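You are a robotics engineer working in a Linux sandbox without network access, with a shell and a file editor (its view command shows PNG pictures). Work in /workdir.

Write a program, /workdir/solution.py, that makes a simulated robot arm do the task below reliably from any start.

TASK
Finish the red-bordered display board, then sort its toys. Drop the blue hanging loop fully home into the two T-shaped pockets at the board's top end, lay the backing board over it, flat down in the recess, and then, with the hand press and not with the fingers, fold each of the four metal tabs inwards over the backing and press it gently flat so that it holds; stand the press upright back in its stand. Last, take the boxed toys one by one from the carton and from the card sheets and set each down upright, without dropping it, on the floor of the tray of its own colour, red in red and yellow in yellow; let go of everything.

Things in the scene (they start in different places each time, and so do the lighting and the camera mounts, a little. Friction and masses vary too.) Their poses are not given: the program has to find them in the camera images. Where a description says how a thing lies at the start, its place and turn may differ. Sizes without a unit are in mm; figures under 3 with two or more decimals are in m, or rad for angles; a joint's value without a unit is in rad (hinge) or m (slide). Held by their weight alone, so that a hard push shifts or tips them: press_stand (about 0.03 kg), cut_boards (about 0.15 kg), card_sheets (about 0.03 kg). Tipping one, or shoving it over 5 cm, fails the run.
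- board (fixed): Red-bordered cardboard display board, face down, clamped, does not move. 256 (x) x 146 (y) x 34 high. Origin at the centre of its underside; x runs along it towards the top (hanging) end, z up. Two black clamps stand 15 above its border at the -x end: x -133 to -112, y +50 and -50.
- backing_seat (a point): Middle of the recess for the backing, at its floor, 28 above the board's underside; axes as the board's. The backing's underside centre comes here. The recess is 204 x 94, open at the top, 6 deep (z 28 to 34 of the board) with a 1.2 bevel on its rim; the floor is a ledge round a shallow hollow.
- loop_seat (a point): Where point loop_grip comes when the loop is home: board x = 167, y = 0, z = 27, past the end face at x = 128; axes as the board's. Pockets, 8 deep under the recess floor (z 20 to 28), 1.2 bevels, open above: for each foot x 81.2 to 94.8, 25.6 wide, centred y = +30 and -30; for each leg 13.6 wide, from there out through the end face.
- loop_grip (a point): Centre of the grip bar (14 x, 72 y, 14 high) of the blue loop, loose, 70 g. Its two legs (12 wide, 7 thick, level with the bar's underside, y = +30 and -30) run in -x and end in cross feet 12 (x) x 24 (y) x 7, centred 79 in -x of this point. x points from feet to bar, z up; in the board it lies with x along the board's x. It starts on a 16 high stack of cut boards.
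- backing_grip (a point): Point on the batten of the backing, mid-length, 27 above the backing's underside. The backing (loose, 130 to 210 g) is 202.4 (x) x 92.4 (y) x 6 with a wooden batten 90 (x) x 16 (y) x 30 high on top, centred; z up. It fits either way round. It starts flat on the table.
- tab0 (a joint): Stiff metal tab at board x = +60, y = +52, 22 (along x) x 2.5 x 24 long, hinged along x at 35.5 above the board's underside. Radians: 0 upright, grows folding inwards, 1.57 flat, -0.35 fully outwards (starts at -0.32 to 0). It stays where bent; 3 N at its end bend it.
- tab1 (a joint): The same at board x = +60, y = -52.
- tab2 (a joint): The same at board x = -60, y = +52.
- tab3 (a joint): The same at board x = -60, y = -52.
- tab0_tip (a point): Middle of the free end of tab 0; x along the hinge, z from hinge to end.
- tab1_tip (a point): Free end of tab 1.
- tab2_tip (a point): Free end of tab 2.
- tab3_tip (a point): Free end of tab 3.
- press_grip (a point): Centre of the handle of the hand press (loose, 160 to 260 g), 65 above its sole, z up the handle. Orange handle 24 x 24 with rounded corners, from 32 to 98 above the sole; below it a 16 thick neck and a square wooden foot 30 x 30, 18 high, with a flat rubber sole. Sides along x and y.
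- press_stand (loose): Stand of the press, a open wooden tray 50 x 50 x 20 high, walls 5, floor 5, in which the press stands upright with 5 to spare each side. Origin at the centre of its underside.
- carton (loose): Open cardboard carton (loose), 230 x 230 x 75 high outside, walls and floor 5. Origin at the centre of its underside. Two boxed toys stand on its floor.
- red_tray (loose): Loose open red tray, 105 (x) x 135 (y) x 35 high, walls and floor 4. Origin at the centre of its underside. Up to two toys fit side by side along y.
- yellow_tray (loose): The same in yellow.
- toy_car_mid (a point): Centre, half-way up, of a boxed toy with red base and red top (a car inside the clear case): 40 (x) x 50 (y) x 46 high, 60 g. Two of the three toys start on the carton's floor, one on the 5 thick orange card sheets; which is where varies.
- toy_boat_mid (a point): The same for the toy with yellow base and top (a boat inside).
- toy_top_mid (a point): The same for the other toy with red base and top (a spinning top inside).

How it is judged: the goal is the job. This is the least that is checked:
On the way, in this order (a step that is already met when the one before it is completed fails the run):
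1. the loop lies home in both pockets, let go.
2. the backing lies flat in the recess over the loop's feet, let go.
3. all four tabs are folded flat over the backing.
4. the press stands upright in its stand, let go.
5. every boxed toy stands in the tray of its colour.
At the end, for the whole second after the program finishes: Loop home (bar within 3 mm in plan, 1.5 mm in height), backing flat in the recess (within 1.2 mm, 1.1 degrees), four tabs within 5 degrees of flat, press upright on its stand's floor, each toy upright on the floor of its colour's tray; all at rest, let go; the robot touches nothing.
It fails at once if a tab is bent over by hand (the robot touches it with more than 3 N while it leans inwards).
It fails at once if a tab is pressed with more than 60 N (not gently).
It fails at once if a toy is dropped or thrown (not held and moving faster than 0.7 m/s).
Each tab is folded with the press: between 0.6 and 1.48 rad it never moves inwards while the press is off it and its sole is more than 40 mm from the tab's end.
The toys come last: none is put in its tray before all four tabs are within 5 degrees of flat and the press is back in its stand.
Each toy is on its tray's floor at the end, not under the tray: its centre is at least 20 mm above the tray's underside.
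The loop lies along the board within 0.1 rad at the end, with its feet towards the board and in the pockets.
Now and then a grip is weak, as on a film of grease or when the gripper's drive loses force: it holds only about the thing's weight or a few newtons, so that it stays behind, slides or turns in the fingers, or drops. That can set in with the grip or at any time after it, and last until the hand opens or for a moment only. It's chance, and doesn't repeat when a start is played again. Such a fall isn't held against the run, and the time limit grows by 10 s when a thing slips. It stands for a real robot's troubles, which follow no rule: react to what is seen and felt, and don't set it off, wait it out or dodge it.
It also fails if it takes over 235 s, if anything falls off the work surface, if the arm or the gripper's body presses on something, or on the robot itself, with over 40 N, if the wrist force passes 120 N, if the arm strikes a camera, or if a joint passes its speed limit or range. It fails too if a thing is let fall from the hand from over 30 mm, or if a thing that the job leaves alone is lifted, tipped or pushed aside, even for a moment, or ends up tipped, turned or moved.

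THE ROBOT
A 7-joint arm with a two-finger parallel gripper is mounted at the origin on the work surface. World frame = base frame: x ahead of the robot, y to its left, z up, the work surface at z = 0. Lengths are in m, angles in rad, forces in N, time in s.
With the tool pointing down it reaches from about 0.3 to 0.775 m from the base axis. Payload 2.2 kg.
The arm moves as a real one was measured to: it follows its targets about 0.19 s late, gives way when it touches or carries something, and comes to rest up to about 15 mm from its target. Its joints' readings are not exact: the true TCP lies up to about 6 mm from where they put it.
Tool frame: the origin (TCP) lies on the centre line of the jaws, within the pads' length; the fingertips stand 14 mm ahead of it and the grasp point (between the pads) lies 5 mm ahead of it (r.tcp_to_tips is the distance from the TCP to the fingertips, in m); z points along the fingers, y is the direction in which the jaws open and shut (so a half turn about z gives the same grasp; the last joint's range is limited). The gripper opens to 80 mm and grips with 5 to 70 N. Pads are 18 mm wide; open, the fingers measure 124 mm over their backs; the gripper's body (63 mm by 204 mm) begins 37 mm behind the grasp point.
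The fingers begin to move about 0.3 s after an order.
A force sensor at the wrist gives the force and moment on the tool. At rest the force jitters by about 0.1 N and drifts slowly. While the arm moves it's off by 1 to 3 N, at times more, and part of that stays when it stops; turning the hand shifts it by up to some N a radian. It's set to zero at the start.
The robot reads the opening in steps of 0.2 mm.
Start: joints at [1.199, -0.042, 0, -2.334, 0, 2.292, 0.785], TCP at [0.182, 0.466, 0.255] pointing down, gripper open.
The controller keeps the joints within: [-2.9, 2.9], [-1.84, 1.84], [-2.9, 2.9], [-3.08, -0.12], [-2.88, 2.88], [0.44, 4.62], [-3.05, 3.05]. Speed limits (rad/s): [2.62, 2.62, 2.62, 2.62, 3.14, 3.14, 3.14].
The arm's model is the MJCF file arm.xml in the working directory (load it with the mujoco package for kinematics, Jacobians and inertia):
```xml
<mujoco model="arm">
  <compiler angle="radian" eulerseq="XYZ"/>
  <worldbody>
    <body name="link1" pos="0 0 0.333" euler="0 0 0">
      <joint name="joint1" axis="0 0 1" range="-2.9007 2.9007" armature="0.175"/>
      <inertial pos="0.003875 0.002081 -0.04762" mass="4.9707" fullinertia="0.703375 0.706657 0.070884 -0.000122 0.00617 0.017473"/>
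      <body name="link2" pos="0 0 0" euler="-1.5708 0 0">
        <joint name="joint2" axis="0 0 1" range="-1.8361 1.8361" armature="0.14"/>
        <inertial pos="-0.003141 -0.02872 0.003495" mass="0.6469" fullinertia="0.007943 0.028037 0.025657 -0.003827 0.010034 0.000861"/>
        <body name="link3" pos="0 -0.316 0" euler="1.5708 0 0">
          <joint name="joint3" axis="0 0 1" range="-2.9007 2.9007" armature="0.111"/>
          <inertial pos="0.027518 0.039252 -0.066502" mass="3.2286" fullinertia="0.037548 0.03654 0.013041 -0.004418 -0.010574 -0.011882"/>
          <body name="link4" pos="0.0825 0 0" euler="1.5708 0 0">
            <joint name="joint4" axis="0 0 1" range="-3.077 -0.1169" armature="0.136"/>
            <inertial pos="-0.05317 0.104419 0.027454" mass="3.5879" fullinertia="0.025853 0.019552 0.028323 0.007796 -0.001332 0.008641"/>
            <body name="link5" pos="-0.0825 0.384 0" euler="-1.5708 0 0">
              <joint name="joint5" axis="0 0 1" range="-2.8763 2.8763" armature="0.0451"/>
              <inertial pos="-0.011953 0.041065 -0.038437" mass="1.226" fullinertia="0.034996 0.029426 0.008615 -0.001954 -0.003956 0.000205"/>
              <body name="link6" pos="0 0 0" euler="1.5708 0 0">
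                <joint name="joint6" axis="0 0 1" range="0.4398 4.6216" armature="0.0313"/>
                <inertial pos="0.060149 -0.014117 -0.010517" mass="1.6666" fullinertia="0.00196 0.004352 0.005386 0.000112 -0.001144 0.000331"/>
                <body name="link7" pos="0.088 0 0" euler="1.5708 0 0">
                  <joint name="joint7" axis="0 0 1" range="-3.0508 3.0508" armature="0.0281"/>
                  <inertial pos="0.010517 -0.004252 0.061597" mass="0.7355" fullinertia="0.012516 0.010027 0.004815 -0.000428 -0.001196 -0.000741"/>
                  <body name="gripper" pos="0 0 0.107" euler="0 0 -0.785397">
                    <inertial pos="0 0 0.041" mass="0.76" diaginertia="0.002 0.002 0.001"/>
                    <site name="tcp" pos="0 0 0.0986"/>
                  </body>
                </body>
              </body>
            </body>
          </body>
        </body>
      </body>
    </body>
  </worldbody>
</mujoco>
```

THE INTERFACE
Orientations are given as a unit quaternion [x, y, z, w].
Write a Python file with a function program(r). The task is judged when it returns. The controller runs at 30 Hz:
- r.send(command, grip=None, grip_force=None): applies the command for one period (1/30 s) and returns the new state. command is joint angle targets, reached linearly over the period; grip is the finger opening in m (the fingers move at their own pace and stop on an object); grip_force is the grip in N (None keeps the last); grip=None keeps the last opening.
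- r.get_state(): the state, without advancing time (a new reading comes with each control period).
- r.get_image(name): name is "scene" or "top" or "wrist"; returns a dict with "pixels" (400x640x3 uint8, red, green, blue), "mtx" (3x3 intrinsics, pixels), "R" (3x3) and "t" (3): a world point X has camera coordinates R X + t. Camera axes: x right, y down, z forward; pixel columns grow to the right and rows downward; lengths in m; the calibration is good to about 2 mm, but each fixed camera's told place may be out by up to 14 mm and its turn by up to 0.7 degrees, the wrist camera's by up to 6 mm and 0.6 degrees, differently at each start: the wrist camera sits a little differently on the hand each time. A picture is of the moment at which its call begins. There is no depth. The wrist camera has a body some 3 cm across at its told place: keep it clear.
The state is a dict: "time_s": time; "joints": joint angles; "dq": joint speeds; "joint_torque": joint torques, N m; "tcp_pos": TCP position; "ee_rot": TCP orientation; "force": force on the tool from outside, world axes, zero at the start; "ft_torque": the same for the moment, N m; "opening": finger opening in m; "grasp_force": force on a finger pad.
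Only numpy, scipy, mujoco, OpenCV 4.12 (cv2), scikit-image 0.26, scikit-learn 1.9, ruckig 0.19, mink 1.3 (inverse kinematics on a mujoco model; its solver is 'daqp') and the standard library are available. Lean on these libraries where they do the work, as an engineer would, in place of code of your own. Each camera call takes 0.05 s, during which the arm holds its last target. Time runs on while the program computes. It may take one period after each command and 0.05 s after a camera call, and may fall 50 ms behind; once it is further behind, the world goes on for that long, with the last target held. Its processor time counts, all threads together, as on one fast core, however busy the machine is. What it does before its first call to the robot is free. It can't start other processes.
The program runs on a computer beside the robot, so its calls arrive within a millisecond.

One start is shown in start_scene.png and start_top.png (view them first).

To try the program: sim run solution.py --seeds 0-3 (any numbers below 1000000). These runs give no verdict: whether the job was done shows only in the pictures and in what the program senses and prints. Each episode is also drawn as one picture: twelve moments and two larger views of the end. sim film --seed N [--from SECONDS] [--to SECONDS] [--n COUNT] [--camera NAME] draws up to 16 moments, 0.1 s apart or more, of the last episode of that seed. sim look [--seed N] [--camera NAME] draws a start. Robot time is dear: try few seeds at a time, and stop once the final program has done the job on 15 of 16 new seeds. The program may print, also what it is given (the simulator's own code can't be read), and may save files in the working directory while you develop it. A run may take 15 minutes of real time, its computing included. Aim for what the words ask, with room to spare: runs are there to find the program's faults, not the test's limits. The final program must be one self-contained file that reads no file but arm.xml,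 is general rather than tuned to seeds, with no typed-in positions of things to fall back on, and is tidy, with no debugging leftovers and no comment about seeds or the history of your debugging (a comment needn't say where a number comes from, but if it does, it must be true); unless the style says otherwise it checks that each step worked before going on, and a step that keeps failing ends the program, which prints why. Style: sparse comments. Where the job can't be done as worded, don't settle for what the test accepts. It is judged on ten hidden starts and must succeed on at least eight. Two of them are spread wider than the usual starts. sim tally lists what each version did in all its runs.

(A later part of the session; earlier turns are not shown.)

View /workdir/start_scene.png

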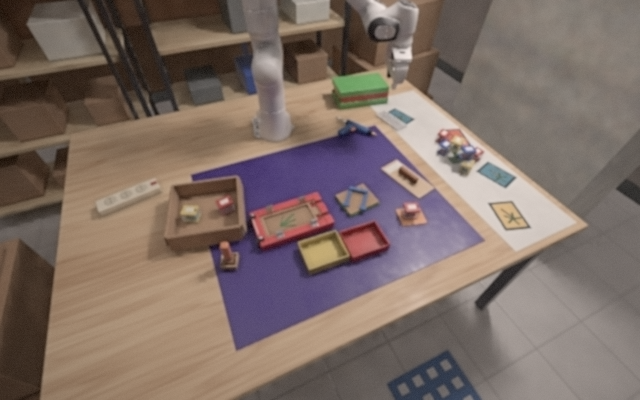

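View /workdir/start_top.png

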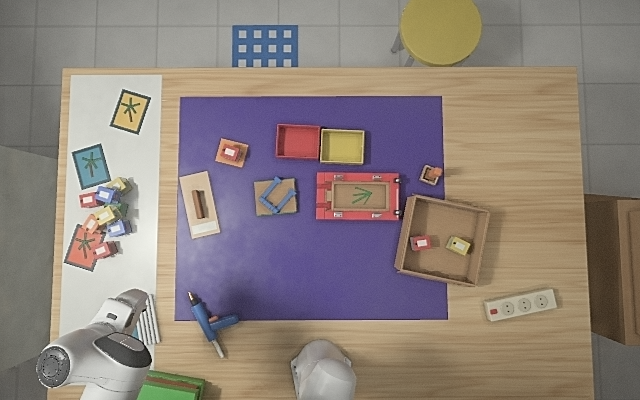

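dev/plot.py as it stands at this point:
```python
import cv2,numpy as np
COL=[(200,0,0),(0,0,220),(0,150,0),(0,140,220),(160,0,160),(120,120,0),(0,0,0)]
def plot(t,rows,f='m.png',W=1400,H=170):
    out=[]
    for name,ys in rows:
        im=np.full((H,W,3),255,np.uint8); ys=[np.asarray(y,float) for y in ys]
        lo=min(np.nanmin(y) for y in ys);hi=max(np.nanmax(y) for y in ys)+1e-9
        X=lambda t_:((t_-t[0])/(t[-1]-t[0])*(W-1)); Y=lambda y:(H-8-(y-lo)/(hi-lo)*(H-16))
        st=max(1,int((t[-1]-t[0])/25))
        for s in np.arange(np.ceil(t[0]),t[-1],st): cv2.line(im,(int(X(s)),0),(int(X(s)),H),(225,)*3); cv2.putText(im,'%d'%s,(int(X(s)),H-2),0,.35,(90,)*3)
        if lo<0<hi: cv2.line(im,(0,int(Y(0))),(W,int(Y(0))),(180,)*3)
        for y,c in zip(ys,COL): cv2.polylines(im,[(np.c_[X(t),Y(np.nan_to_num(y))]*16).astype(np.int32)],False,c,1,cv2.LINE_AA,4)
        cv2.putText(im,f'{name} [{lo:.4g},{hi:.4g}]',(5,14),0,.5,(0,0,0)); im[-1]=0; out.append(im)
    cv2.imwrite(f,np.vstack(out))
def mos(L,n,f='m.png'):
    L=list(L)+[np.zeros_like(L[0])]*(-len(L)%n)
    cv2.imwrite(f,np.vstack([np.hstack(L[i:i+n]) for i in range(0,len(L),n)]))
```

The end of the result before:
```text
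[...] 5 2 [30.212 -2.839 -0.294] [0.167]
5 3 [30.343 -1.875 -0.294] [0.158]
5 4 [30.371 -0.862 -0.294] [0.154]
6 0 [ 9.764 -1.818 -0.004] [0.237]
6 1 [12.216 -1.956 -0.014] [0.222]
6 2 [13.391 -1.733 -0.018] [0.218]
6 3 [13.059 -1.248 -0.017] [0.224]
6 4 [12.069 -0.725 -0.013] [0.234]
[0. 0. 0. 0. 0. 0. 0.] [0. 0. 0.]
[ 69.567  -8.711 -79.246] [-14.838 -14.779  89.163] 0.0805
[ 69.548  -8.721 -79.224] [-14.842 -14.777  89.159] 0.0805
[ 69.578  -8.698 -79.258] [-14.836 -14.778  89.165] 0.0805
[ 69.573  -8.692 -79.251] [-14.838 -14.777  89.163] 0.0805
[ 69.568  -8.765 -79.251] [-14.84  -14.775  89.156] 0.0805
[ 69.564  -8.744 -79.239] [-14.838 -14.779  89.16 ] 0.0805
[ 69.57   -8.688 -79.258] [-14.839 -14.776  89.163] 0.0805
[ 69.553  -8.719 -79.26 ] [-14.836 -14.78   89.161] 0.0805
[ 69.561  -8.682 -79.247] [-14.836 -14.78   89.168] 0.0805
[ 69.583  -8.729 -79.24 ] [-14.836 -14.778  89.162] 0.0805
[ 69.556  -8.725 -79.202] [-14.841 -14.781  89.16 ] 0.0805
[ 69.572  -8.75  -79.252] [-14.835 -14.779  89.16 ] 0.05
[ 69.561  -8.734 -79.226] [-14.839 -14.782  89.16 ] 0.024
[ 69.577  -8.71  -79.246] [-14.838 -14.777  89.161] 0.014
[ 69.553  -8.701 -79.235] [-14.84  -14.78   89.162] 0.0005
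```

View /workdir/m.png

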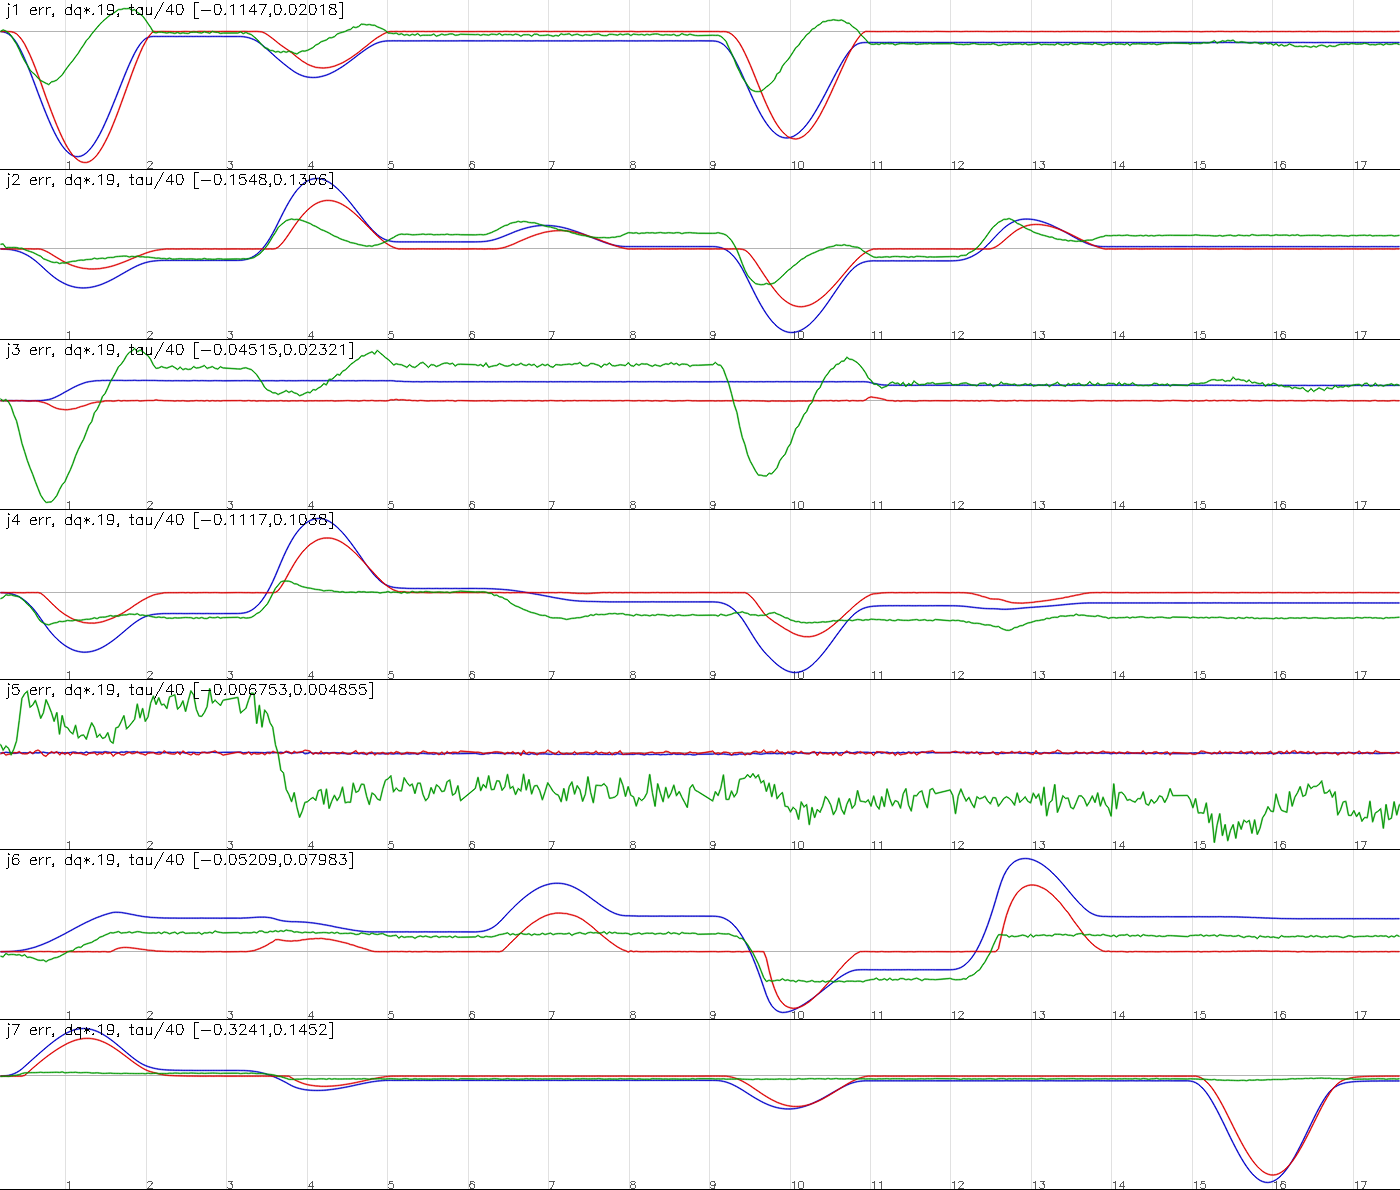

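```bash
cd /workdir; cat > dev/a2.py <<'E'
import pickle,numpy as np,mujoco,sys
from plot import *
np.set_printoptions(precision=3,suppress=True,linewidth=160)
log=pickle.load(open(sys.argv[1],'rb'))[0]
C=np.array([l[0] for l in log]);g=lambda k:np.array([l[1][k] for l in log])
t,Q,DQ,T=g('time_s'),g('joints'),g('dq'),g('joint_torque')
m=mujoco.MjModel.from_xml_path('arm.xml'); d=mujoco.MjData(m)
G=[];Js=[];Ms=[]
for q,dq in zip(Q,DQ):
    d.qpos[:]=q;d.qvel[:]=dq;mujoco.mj_forward(m,d);G.append(d.qfrc_bias.copy())
    J=np.zeros((6,7));mujoco.mj_jac(m,d,J[:3],J[3:],d.xpos[-1].copy(),8);Js.append(J)
    M=np.zeros((7,7)); 
    for i in range(7): mujoco.mj_mulM(m,d,M[i],np.eye(7)[i])
    Ms.append(M)
T=T-np.array(G);Js=np.array(Js);Ms=np.array(Ms)
def feats(E):
    f=[E*np.eye(7)[j] for j in range(7)]
    for sl in (slice(0,3),slice(3,6)): f.append(np.einsum('nij,nik,nk->nj',Js[:,sl],Js[:,sl],E))
    return f
for k in np.arange(0,2.1,.25):
    Cd=np.array([np.interp(t-k/30,t,C[:,j]) for j in range(7)]).T
    F=feats(Cd-Q)+feats(-DQ)+[np.ones_like(Q)*np.eye(7)[j] for j in range(7)]
    A=np.array([f.ravel() for f in F]).T
    x=np.linalg.lstsq(A,T.ravel(),rcond=None)[0]; r=(A@x).reshape(-1,7)-T
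    print(k,x[:9],x[9:18],x[18:],r.std(0))
    if k==1: Tc=(A[:,:18]@x[:18]).reshape(-1,7)
DD=np.gradient(DQ,t,axis=0); I=np.einsum('nij,nj->ni',Ms,DD)
plot(t,[(f'j{j+1} tau-inertia, ctrl-inertia, dq',[(T-I)[:,j],(Tc-I)[:,j],DQ[:,j]]) for j in range(7)])
E
python dev/a2.py data/ex1.pkl
```

View /workdir/m.png

```text
0.0 [  29.467   33.214   57.94    24.206 -233.887   29.128    5.454  224.863    5.013] [ 6.32   8.475  8.281  6.07  26.521  4.274  0.996 30.423  0.977] [-0.035  0.378 -0.039 -0.399 -0.018 -0.192 -0.006] [0.142 0.21  0.114 0.178 0.102 0.112 0.236]
0.25 [  30.123   33.57    57.828   24.128 -228.244   29.164    5.732  241.284    5.43 ] [ 6.204  8.47   7.947  5.936 26.271  4.073  1.016 31.375  1.019] [-0.032  0.354 -0.036 -0.373 -0.018 -0.184 -0.009] [0.136 0.192 0.114 0.162 0.101 0.101 0.232]
0.5 [  30.761   33.824   57.719   23.931 -223.829   29.198    5.987  259.392    5.863] [ 6.07   8.445  7.392  5.777 26.075  3.871  1.026 32.349  1.057] [-0.03   0.327 -0.032 -0.345 -0.019 -0.176 -0.011] [0.129 0.173 0.115 0.147 0.1   0.09  0.228]
0.75 [  31.37    33.966   57.621   23.598 -221.153   29.238    6.202  279.269    6.305] [ 5.917  8.401  6.553  5.593 25.943  3.669  1.026 33.322  1.089] [-0.027  0.299 -0.029 -0.314 -0.019 -0.166 -0.014] [0.124 0.154 0.116 0.131 0.1   0.079 0.225]
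1.0 [  31.935   33.991   57.542   23.113 -220.789   29.292    6.359  300.912    6.743] [ 5.742  8.337  5.352  5.383 25.882  3.468  1.011 34.259  1.113] [-0.024  0.268 -0.026 -0.282 -0.02  -0.156 -0.016] [0.121 0.136 0.118 0.117 0.099 0.067 0.222]
1.25 [  32.327   34.032   57.51    22.605 -223.018   29.359    6.458  320.051    7.096] [ 5.527  8.247  4.129  5.155 25.893  3.259  0.982 34.482  1.114] [-0.021  0.24  -0.024 -0.253 -0.021 -0.148 -0.018] [0.121 0.121 0.121 0.106 0.099 0.058 0.22 ]
1.5 [  32.661   33.989   57.507   21.97  -227.644   29.446    6.491  340.209    7.425] [ 5.292  8.144  2.559  4.909 25.959  3.052  0.941 34.552  1.105] [-0.018  0.212 -0.021 -0.223 -0.022 -0.139 -0.019] [0.124 0.109 0.125 0.099 0.099 0.048 0.219]
1.75 [  32.921   33.874   57.537   21.205 -234.931   29.558    6.45   361.11     7.716] [ 5.036  8.028  0.579  4.645 26.081  2.846  0.887 34.414  1.085] [-0.016  0.182 -0.02  -0.193 -0.023 -0.13  -0.02 ] [0.131 0.101 0.13  0.096 0.1   0.04  0.219]
2.0 [  33.092   33.703   57.606   20.322 -245.038   29.699    6.329  382.261    7.957] [ 4.758  7.903 -1.872  4.366 26.259  2.642  0.821 34.001  1.052] [-0.013  0.153 -0.018 -0.162 -0.024 -0.121 -0.02 ] [0.143 0.099 0.137 0.099 0.101 0.034 0.22 ]
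```

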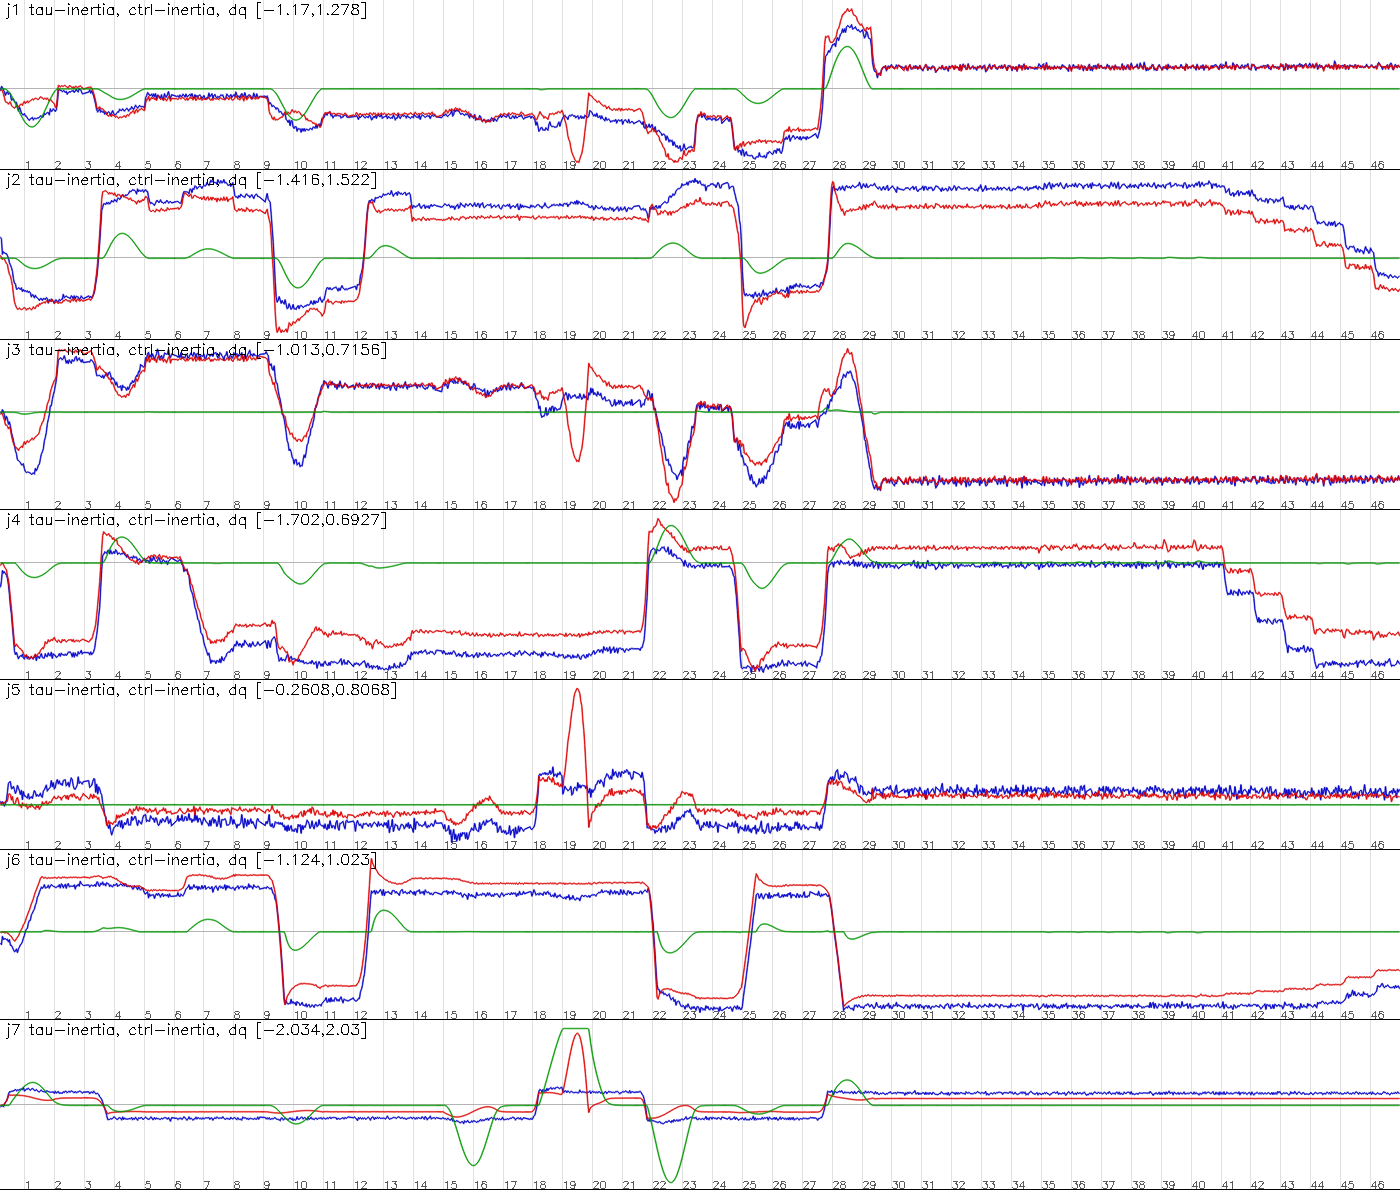

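```bash
cd /workdir; sed -i 's|x=np.linalg.lstsq(A,T.ravel(),rcond=None)\[0\]; r=(A@x).reshape(-1,7)-T|ok=np.convolve(np.abs(DQ).max(1)>1.9,np.ones(15),"same")==0; w=np.repeat(ok,7); x=np.linalg.lstsq(A[w],T.ravel()[w],rcond=None)[0]; r=((A@x).reshape(-1,7)-T)[ok]|; s/np.arange(0,2.1,.25)/np.arange(0,3.1,.25)/; s/k==1:/k==2:/' dev/a2.py; python dev/a2.py data/ex1.pkl
```

```text
0.0 [ 32.16   32.002  54.471  25.782 -94.969  27.187   8.923 226.917   8.16 ] [ 6.874  8.214 11.717  6.427  6.876  3.725  1.581 30.292  1.556] [-0.034  0.36  -0.039 -0.371 -0.007 -0.178 -0.004] [0.149 0.192 0.101 0.178 0.074 0.106 0.152]
0.25 [ 33.235  32.051  53.914  25.929 -71.887  26.974   9.392 244.692   8.985] [ 6.815  8.154 11.927  6.357  4.808  3.51   1.619 31.391  1.642] [-0.031  0.333 -0.036 -0.341 -0.006 -0.168 -0.007] [0.139 0.17  0.096 0.16  0.068 0.094 0.137]
0.5 [ 34.355  31.937  53.308  25.979 -48.203  26.73    9.813 264.621   9.884] [ 6.744  8.068 11.981  6.266  2.652  3.292  1.642 32.56   1.728] [-0.029  0.302 -0.032 -0.308 -0.005 -0.156 -0.011] [0.128 0.147 0.09  0.142 0.062 0.082 0.12 ]
0.75 [ 35.513  31.64   52.661  25.909 -24.542  26.46   10.154 286.926  10.849] [ 6.657  7.954 11.812  6.152  0.437  3.075  1.644 33.783  1.809] [-0.026  0.269 -0.029 -0.271 -0.005 -0.143 -0.014] [0.115 0.124 0.083 0.124 0.054 0.07  0.101]
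1.0 [ 36.693  31.147  51.986  25.697  -1.801  26.177  10.375 311.761  11.868] [ 6.549  7.815 11.333  6.012 -1.789  2.861  1.62  35.035  1.883] [-0.023  0.232 -0.025 -0.231 -0.004 -0.128 -0.018] [0.101 0.1   0.076 0.105 0.046 0.058 0.081]
1.25 [ 37.613  30.714  51.461  25.404  13.674  25.969  10.453 334.12   12.706] [ 6.376  7.667 10.713  5.836 -3.525  2.651  1.564 35.54   1.91 ] [-0.021  0.198 -0.022 -0.195 -0.003 -0.116 -0.02 ] [0.089 0.079 0.071 0.09  0.039 0.047 0.063]
1.5 [ 38.504  30.144  50.951  24.968  26.758  25.775  10.401 358.203  13.544] [ 6.179  7.506  9.748  5.636 -5.176  2.448  1.485 35.929  1.922] [-0.018  0.163 -0.02  -0.157 -0.003 -0.103 -0.022] [0.077 0.059 0.067 0.077 0.033 0.037 0.045]
1.75 [ 39.339  29.453  50.476  24.377  36.573  25.609  10.203 383.812  14.357] [ 5.953  7.335  8.35   5.412 -6.684  2.252  1.385 36.142  1.916] [-0.016  0.126 -0.017 -0.118 -0.003 -0.089 -0.023] [0.07  0.044 0.065 0.069 0.028 0.029 0.028]
2.0 [ 40.081  28.669  50.059  23.624  42.124  25.485   9.854 410.484  15.113] [ 5.694  7.161  6.419  5.164 -7.975  2.065  1.266 36.099  1.888] [-0.013  0.088 -0.016 -0.077 -0.003 -0.075 -0.024] [0.071 0.041 0.067 0.068 0.026 0.026 0.021]
2.25 [ 40.52   28.147  49.827  22.909  40.759  25.457   9.499 431.467  15.605] [ 5.387  6.999  4.605  4.904 -8.688  1.879  1.146 35.013  1.815] [-0.011  0.059 -0.014 -0.046 -0.003 -0.065 -0.024] [0.08  0.051 0.073 0.074 0.028 0.027 0.029]
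2.5 [ 40.855  27.609  49.661  22.093  35.738  25.471   9.069 452.153  16.018] [ 5.055  6.838  2.376  4.632 -9.173  1.698  1.021 33.587  1.724] [-0.01   0.029 -0.014 -0.015 -0.003 -0.055 -0.024] [0.096 0.068 0.082 0.085 0.032 0.033 0.042]
2.75 [ 41.061  27.091  49.574  21.195  26.707  25.534   8.582 471.833  16.328] [ 4.7    6.679 -0.308  4.35  -9.38   1.52   0.896 31.772  1.615] [-0.009  0.002 -0.014  0.013 -0.004 -0.046 -0.023] [0.119 0.088 0.095 0.1   0.038 0.04  0.058]
3.0 [ 41.112  26.64   49.579  20.242  13.383  25.651   8.067 489.546  16.511] [ 4.322  6.521 -3.473  4.062 -9.248  1.344  0.773 29.517  1.488] [-0.008 -0.022 -0.015  0.038 -0.004 -0.038 -0.022] [0.148 0.111 0.111 0.117 0.045 0.047 0.074]
```

```bash
cd /workdir; cat > dev/p_arm.py <<'E'
import cv2
import mink
import mujoco
import numpy as np
from ruckig import InputParameter, OutputParameter, Result, Ruckig, Synchronization
from scipy.ndimage import map_coordinates
from scipy.optimize import least_squares
from scipy.spatial.transform import Rotation

cv2.setNumThreads(1)
DT = 1 / 30
MM = 1e-3
UP = np.array([0.0, 0.0, 1.0])
FLIP = np.diag([1.0, -1.0, -1.0, 1.0])


class Failure(Exception):
    """A step cannot be completed."""


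class Slip(Exception):
    """The held thing has moved in the fingers or left them."""


# ---------------------------------------------------------------- frames

def frame(p=(0, 0, 0), rotvec=(0, 0, 0)):
    T = np.eye(4)
    T[:3, :3] = cv2.Rodrigues(np.array(rotvec, float))[0]
    T[:3, 3] = p
    return T


def flat(x, y, z, yaw=0.0):
    return frame((x, y, z), (0, 0, yaw))


def inv(T):
    return np.linalg.inv(T)


def apply(T, points):
    return np.asarray(points) @ T[:3, :3].T + T[:3, 3]


def raised(T, dz):
    return frame(dz * UP) @ T


def yaw_of(T):
    return np.arctan2(T[1, 0], T[0, 0])


def tilt_of(T):
    return np.arccos(np.clip(T[2, 2], -1, 1))


def wrap(a, period=2 * np.pi):
    return (a + period / 2) % period - period / 2


def hand(p, yaw, tilt=(0, 0)):
    """Pose of a tool that points down, tilted about its level axes."""
    return flat(*p, yaw) @ frame(rotvec=(*tilt, 0)) @ FLIP


# ---------------------------------------------------------------- arm

class Arm:
    """Cartesian motion on top of the robot's soft joint servo, with its lag and friction compensated."""

    KQ = np.diag([40.0, 30, 50, 25, 35, 25, 10])
    KX = np.diag([400.0] * 3 + [15.0] * 3)
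    DQ = np.diag([5.0, 6.8, 5.5, 5.0, 3.0, 2.0, 1.2])
    DX = np.diag([37.0] * 3 + [2.0] * 3)
    FRICTION = np.array([0.5, 1.1, 0.55, 0.75, 0.5, 0.8, 0.33])
    LOW = np.array([-2.85, -1.8, -2.85, -3.03, -2.83, 0.49, -3.0])
    HIGH = np.array([2.85, 1.8, 2.85, -0.17, 2.83, 4.57, 3.0])

    def __init__(self, robot):
        self.robot = robot
        self.model = mujoco.MjModel.from_xml_path("arm.xml")
        self.data = mujoco.MjData(self.model)
        self.config = mink.Configuration(self.model)
        self.reach = mink.FrameTask("tcp", "site", 1.0, 0.5)
        self.elbow = mink.PostureTask(self.model, [0, 0, 0.05, 0, 0, 0, 0])
        self.elbow.set_target(np.zeros(7))
        self.planner, self.plan, self.out = Ruckig(6, DT), InputParameter(6), OutputParameter(6)
        self.plan.synchronization = Synchronization.Phase
        self.offsets = np.zeros(7)
        self.integral = np.zeros(7)
        self.direction = np.zeros(7)
        self.payload = 0.1
        self.push = np.zeros(3)
        self.soft = False
        self.watch = None
        self.grip, self.grip_force = 0.08, 40.0
        self.state = robot.get_state()
        self.refs = [np.array(self.state["joints"])] * 4
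        self.rebase()

    def fk(self, q):
        self.data.qpos[:] = q
        mujoco.mj_kinematics(self.model, self.data)
        T = np.eye(4)
        T[:3, :3], T[:3, 3] = self.data.site_xmat[0].reshape(3, 3), self.data.site_xpos[0]
        return T

    def ik(self, T, q, steps=2):
        self.config.update(q + self.offsets)
        self.reach.set_target(mink.SE3.from_matrix(T))
        for _ in range(steps):
            v = mink.solve_ik(self.config, [self.reach, self.elbow], 1.0, "daqp", damping=1e-6, limits=[])
            self.config.integrate_inplace(v / max(1.0, np.abs(v).max() / 0.4), 1.0)
        return self.config.q - self.offsets

    @property
    def pose(self):
        return self.fk(self.state["joints"] + self.offsets)

    @property
    def goal(self):
        x = self.plan.current_position
        return hand(x[:3], x[3], x[4:])

    @property
    def time(self):
        return self.state["time_s"]

    @staticmethod
    def coordinates(T):
        """Position, yaw (unwrapped to the last joint's range) and tilt of a tool pose."""
        x, y, z, w = Rotation.from_matrix((T @ FLIP)[:3, :3]).as_quat()
        middle = np.arctan2(T[1, 3], T[0, 3]) + np.pi / 4
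        yaw = middle + wrap(2 * np.arctan2(z, w) - middle)
        tilt = cv2.Rodrigues((flat(0, 0, 0, -yaw) @ T @ FLIP)[:3, :3].copy())[0].ravel()
        return np.r_[T[:3, 3], yaw, tilt[:2]]

    def rebase(self):
        """Restart the plan, at rest, from the last joint reference."""
        self.plan.current_position = self.coordinates(self.fk(self.refs[-1] + self.offsets))
        self.plan.current_velocity = self.plan.current_acceleration = [0.0] * 6
        self.plan.target_position = self.plan.current_position

    def servo(self, ref):
        r = self.refs = self.refs[1:] + [ref]
        q = self.state["joints"]
        self.fk(q)
        mujoco.mj_comPos(self.model, self.data)
        mujoco.mj_makeM(self.model, self.data)
        J = np.zeros((6, 7))
        mujoco.mj_jac(self.model, self.data, J[:3], J[3:], self.data.xpos[-1].copy(), self.model.nbody - 1)
        stiffness = self.KQ + J.T @ self.KX @ J
        v, inertial = (r[3] - r[1]) / (2 * DT), np.zeros(7)
        mujoco.mj_mulM(self.model, self.data, inertial, (r[3] - 2 * r[2] + r[1]) / DT ** 2)
        torque = (self.DQ + J.T @ self.DX @ J) @ v + inertial
        # The joints follow a command two periods late.
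        error = self.expected(0) - q
        if self.soft:
            self.direction = np.clip(v / 0.004, -1, 1)
        else:
            ahead = error - 0.08 * (self.state["dq"] - (r[1] - r[0]) / DT)
            self.direction = np.clip(v / 0.004 + ahead / 0.0006, -1, 1)
            self.integral += 2.5 * DT * stiffness @ np.clip(error, -0.004, 0.004)
            self.integral = np.clip(self.integral, -2.5 * self.FRICTION, 2.5 * self.FRICTION)
        torque += self.FRICTION * self.direction + self.integral
        mujoco.mj_jacSite(self.model, self.data, J[:3], None, 0)
        torque += J[:3].T @ (self.push + 9.81 * self.payload * UP)
        command = np.clip(r[2] + np.linalg.solve(stiffness, torque), self.LOW, self.HIGH)
        self.state = self.robot.send(command, grip=self.grip, grip_force=self.grip_force)
        if self.watch:
            self.watch()

    def expected(self, k):
        self.past = (getattr(self, 'past', [self.refs[0]] * 2) + [self.refs[0]])[-2:]
        return self.past[0]

    def tick(self):
        result = self.planner.update(self.plan, self.out)
        self.out.pass_to_input(self.plan)
        self.servo(self.ik(self.goal, self.refs[-1]))
        return result != Result.Working

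    def aim(self, T, speed=0.45, accel=1.2):
        self.plan.target_position = self.coordinates(T)
        self.plan.max_velocity = [speed] * 3 + [1.5, 0.8, 0.8]
        self.plan.max_acceleration = [accel] * 3 + [4.0, 3.0, 3.0]
        self.plan.max_jerk = [7.0] * 3 + [25.0] * 3

    def move(self, T, speed=0.45, accel=1.2, blend=0.0, until=None):
        """Go to T; hand over to the next move within `blend` of it; return True if `until` ended the move."""
        self.aim(T, speed, accel)
        while not self.tick():
            if until and until():
                return True
            left = np.subtract(self.plan.target_position, self.plan.current_position)
            if np.linalg.norm(left * [1, 1, 1, 0.1, 0.1, 0.1]) < blend:
                break
        return False

    def wait(self, seconds):
        for _ in range(round(seconds / DT)):
            self.tick()

    def settle(self, tolerance=0.5 * MM, timeout=1.0):
        for _ in range(round(timeout / DT)):
            self.tick()
            miss = inv(self.goal) @ self.pose
            turn = np.linalg.norm(cv2.Rodrigues(miss[:3, :3].copy())[0])
            if max(np.linalg.norm(miss[:3, 3]), 0.1 * turn) < tolerance and np.abs(self.state["dq"]).max() < 0.01:
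                break
E
cat > dev/fake.py <<'E'
import numpy as np,mujoco
class Fake:
    def __init__(s,fr=(.6,1.25,.7,.8,.6,.87,.35)):
        s.m=m=mujoco.MjModel.from_xml_path('arm.xml'); m.opt.timestep=1/600; m.opt.integrator=3; m.opt.gravity[:]=0; m.dof_frictionloss[:]=fr; m.dof_solimp[:]=[.9999,.9999,.001,.5,2]; m.dof_solref[:]=[.004,1]
        s.d=mujoco.MjData(m); s.d.qpos[:]=[1.199,-.042,0,-2.334,0,2.292,.785]; s.c=[s.d.qpos.copy()]*4; mujoco.mj_forward(m,s.d)
    def get_state(s): return dict(time_s=s.d.time,joints=s.d.qpos+np.random.randn(7)*2e-5,dq=s.d.qvel+np.random.randn(7)*8e-4,force=np.zeros(3))
    def send(s,c,grip=None,grip_force=None):
        s.c=s.c[1:]+[c];m,d=s.m,s.d
        for i in range(20):
            qd=s.c[0]+(s.c[1]-s.c[0])*(i+1)/20
            J=np.zeros((6,7));mujoco.mj_jac(m,d,J[:3],J[3:],d.xpos[-1].copy(),8)
            K=np.diag([40,30,50,25,35,25,10])+J.T@np.diag([400]*3+[15]*3)@J; D=np.diag([5.6,7.1,6,5.1,3,2,1.2])+J.T@np.diag([37]*3+[2]*3)@J
            d.qfrc_applied[:]=K@(qd-d.qpos)-D@d.qvel+d.qfrc_bias+J[:3].T@[0,0,-1.2]; mujoco.mj_step(m,d)
        return s.get_state()
E
cat > dev/t1.py <<'E'
import sys,time; sys.path.insert(0,'dev')
from p_arm import *
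from fake import Fake
from plot import *
a=Arm(Fake()); L=[]
def w():
    L.append(np.r_[a.time,(a.pose[:3,3]-a.fk(a.refs[0])[:3,3])*1e3,(a.state['joints']-a.refs[0])*1e3])
a.watch=w
for p,y,sp in [((.45,.2,.2),0,.45),((.45,.2,.1),0,.2),((.5,0,.15),1.57,.45),((.502,0.001,.15),1.57,.1),((.5,0,.15),1.57,.1),((.5,0,.12),1.57,.03),((.5,0.03,.12),1.57,.03),((.6,-.3,.2),-1,.45),((.6,-.3,.1),-1,.2)]:
    t0=a.time;a.move(hand(p,y),sp);t1=a.time;a.settle();print('%.2f %.2f'%(t1-t0,a.time-t1),np.round((a.pose[:3,3]-p)*1e3,2)); a.wait(.5)
L=np.array(L);plot(L[:,0],[('xyz',L[:,1:4].T)]+[(f'j{j+1}',[L[:,4+j]]) for j in range(7)],H=140)
t=time.time();[a.ik(a.goal,a.refs[-1]) for i in range(100)];print(time.time()-t)
E
python dev/t1.py
```

View /workdir/m.png

```text
1.37 0.93 [ 0.04 -0.49  0.08]
0.87 0.37 [-0.19 -0.3  -0.15]
1.60 0.07 [-0.32  0.24 -0.1 ]
0.23 0.57 [-0.17 -0.29  0.32]
0.23 0.83 [ 0.15  0.17 -0.37]
1.13 0.07 [-0.14  0.05 -0.06]
1.13 0.07 [-0.35 -0.1   0.23]
2.27 0.03 [-0.11  0.24  0.02]
0.87 0.30 [0.17 0.04 0.26]
0.018761634826660156
```

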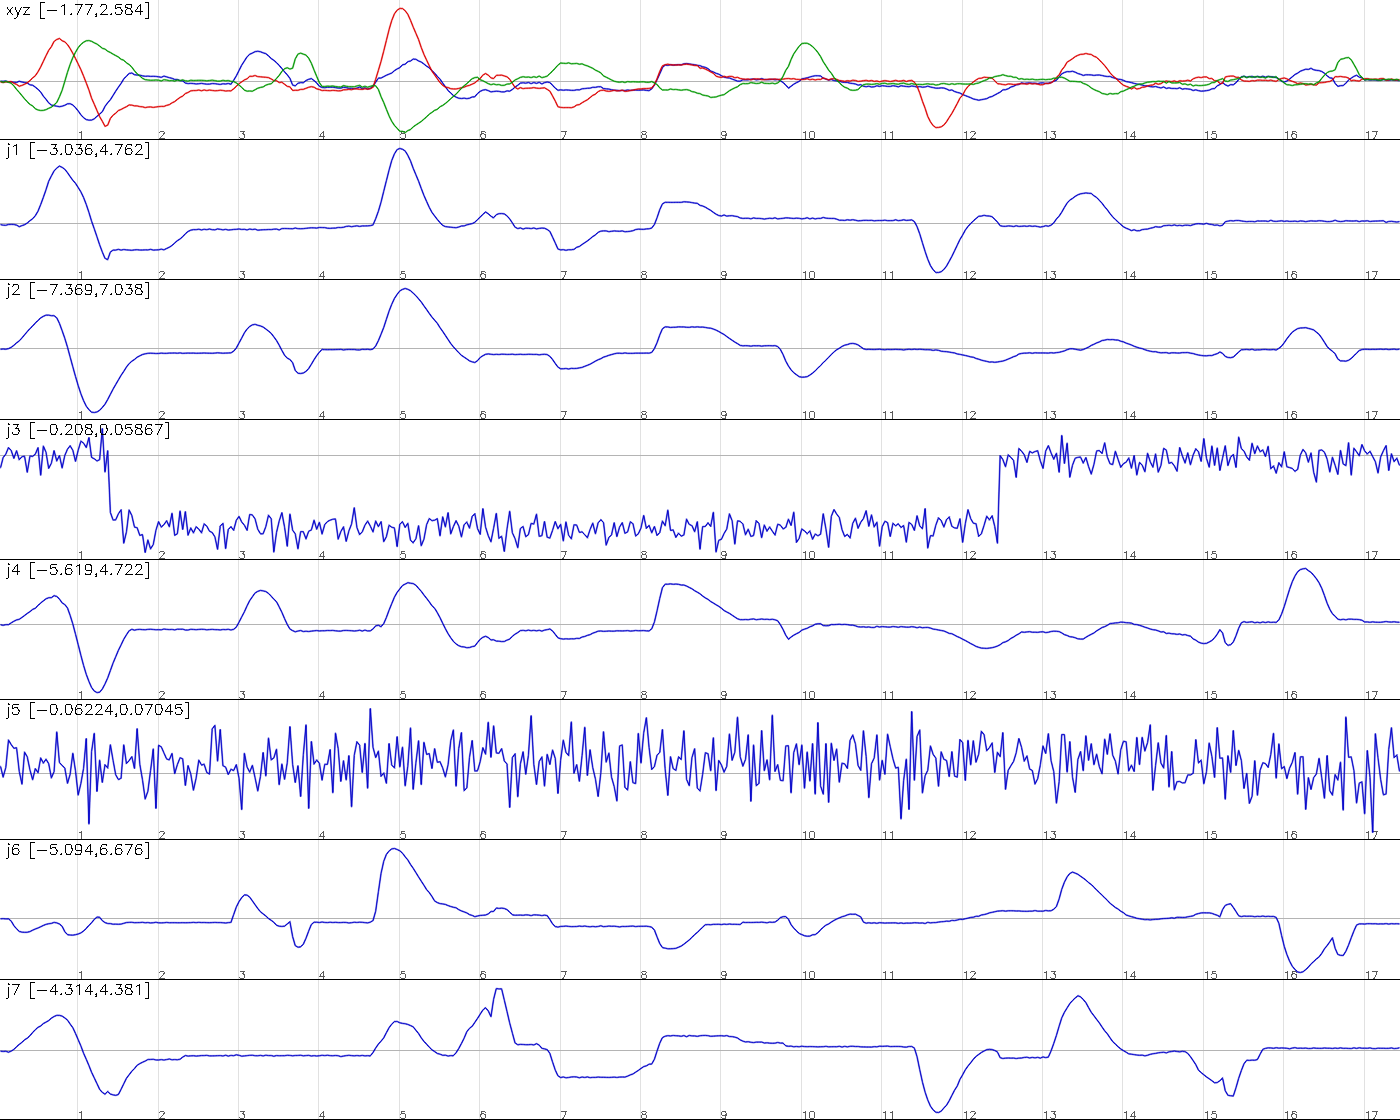

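```bash
cd /workdir; python - <<'E'
s=open('dev/p_arm.py').read()
s=s.replace('* 4\n        self.rebase','* 6\n        self.rebase')
s=s.replace('(r[3] - r[1]) / (2 * DT)','(r[5] - r[3]) / (2 * DT)').replace('(r[3] - 2 * r[2] + r[1])','(r[5] - 2 * r[4] + r[3])').replace('self.expected(0) - q','r[1] - q').replace('(r[1] - r[0]) / DT)','(r[2] - r[0]) / (2 * DT))').replace('np.clip(r[2] + np','np.clip(r[4] + np')
i=s.index('    def expected');j=s.index('    def tick')
open('dev/p_arm.py','w').write(s[:i]+s[j:])
E
sed -i 's/refs\[0\]/refs[2]/g' dev/t1.py; python dev/t1.py
mkdir -p data/look; for s in $(seq 0 39); do f=$(sim look --seed $s --camera top | sed 's/picture: //'); mv $f data/look/top_$s.png; done
cat > dev/o.py <<'E'
import pickle,cv2,numpy as np
from plot import *
log,ims=pickle.load(open('data/ex1.pkl','rb')); im=ims[0]
def ortho(px,z=.03,res=.001):
    X,Y=np.meshgrid(np.arange(.8,.2,-res),np.arange(.6,-.6,-res),indexing='ij')
    c=(np.dstack([X,Y,X*0+z])@im['R'].T+im['t'])@im['mtx'].T
    return cv2.remap(px,*[(c[...,i]/c[...,2]).astype('f4') for i in (0,1)],cv2.INTER_CUBIC)
cv2.imwrite('m.png',ortho(im['pixels'][...,::-1].copy()))
mos([cv2.imread(f'data/look/top_{s}.png')[90:320,130:520] for s in range(6,40)][:28],4,'m2.png')
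E
python dev/o.py
```

View /workdir/m.png

View /workdir/m2.png

```text
1.37 0.67 [ 0.12 -0.4   0.06]
0.87 0.07 [-0.16 -0.15  0.22]
1.60 0.10 [-0.25 -0.22  0.11]
0.23 0.47 [-0.16 -0.31  0.24]
0.23 0.80 [ 0.19  0.24 -0.38]
1.13 0.07 [-0.17  0.04 -0.17]
1.13 0.07 [-0.13 -0.02  0.38]
2.27 0.17 [ 0.05 -0.18  0.15]
0.87 0.07 [-0.13 -0.02  0.16]
0.01851034164428711
```

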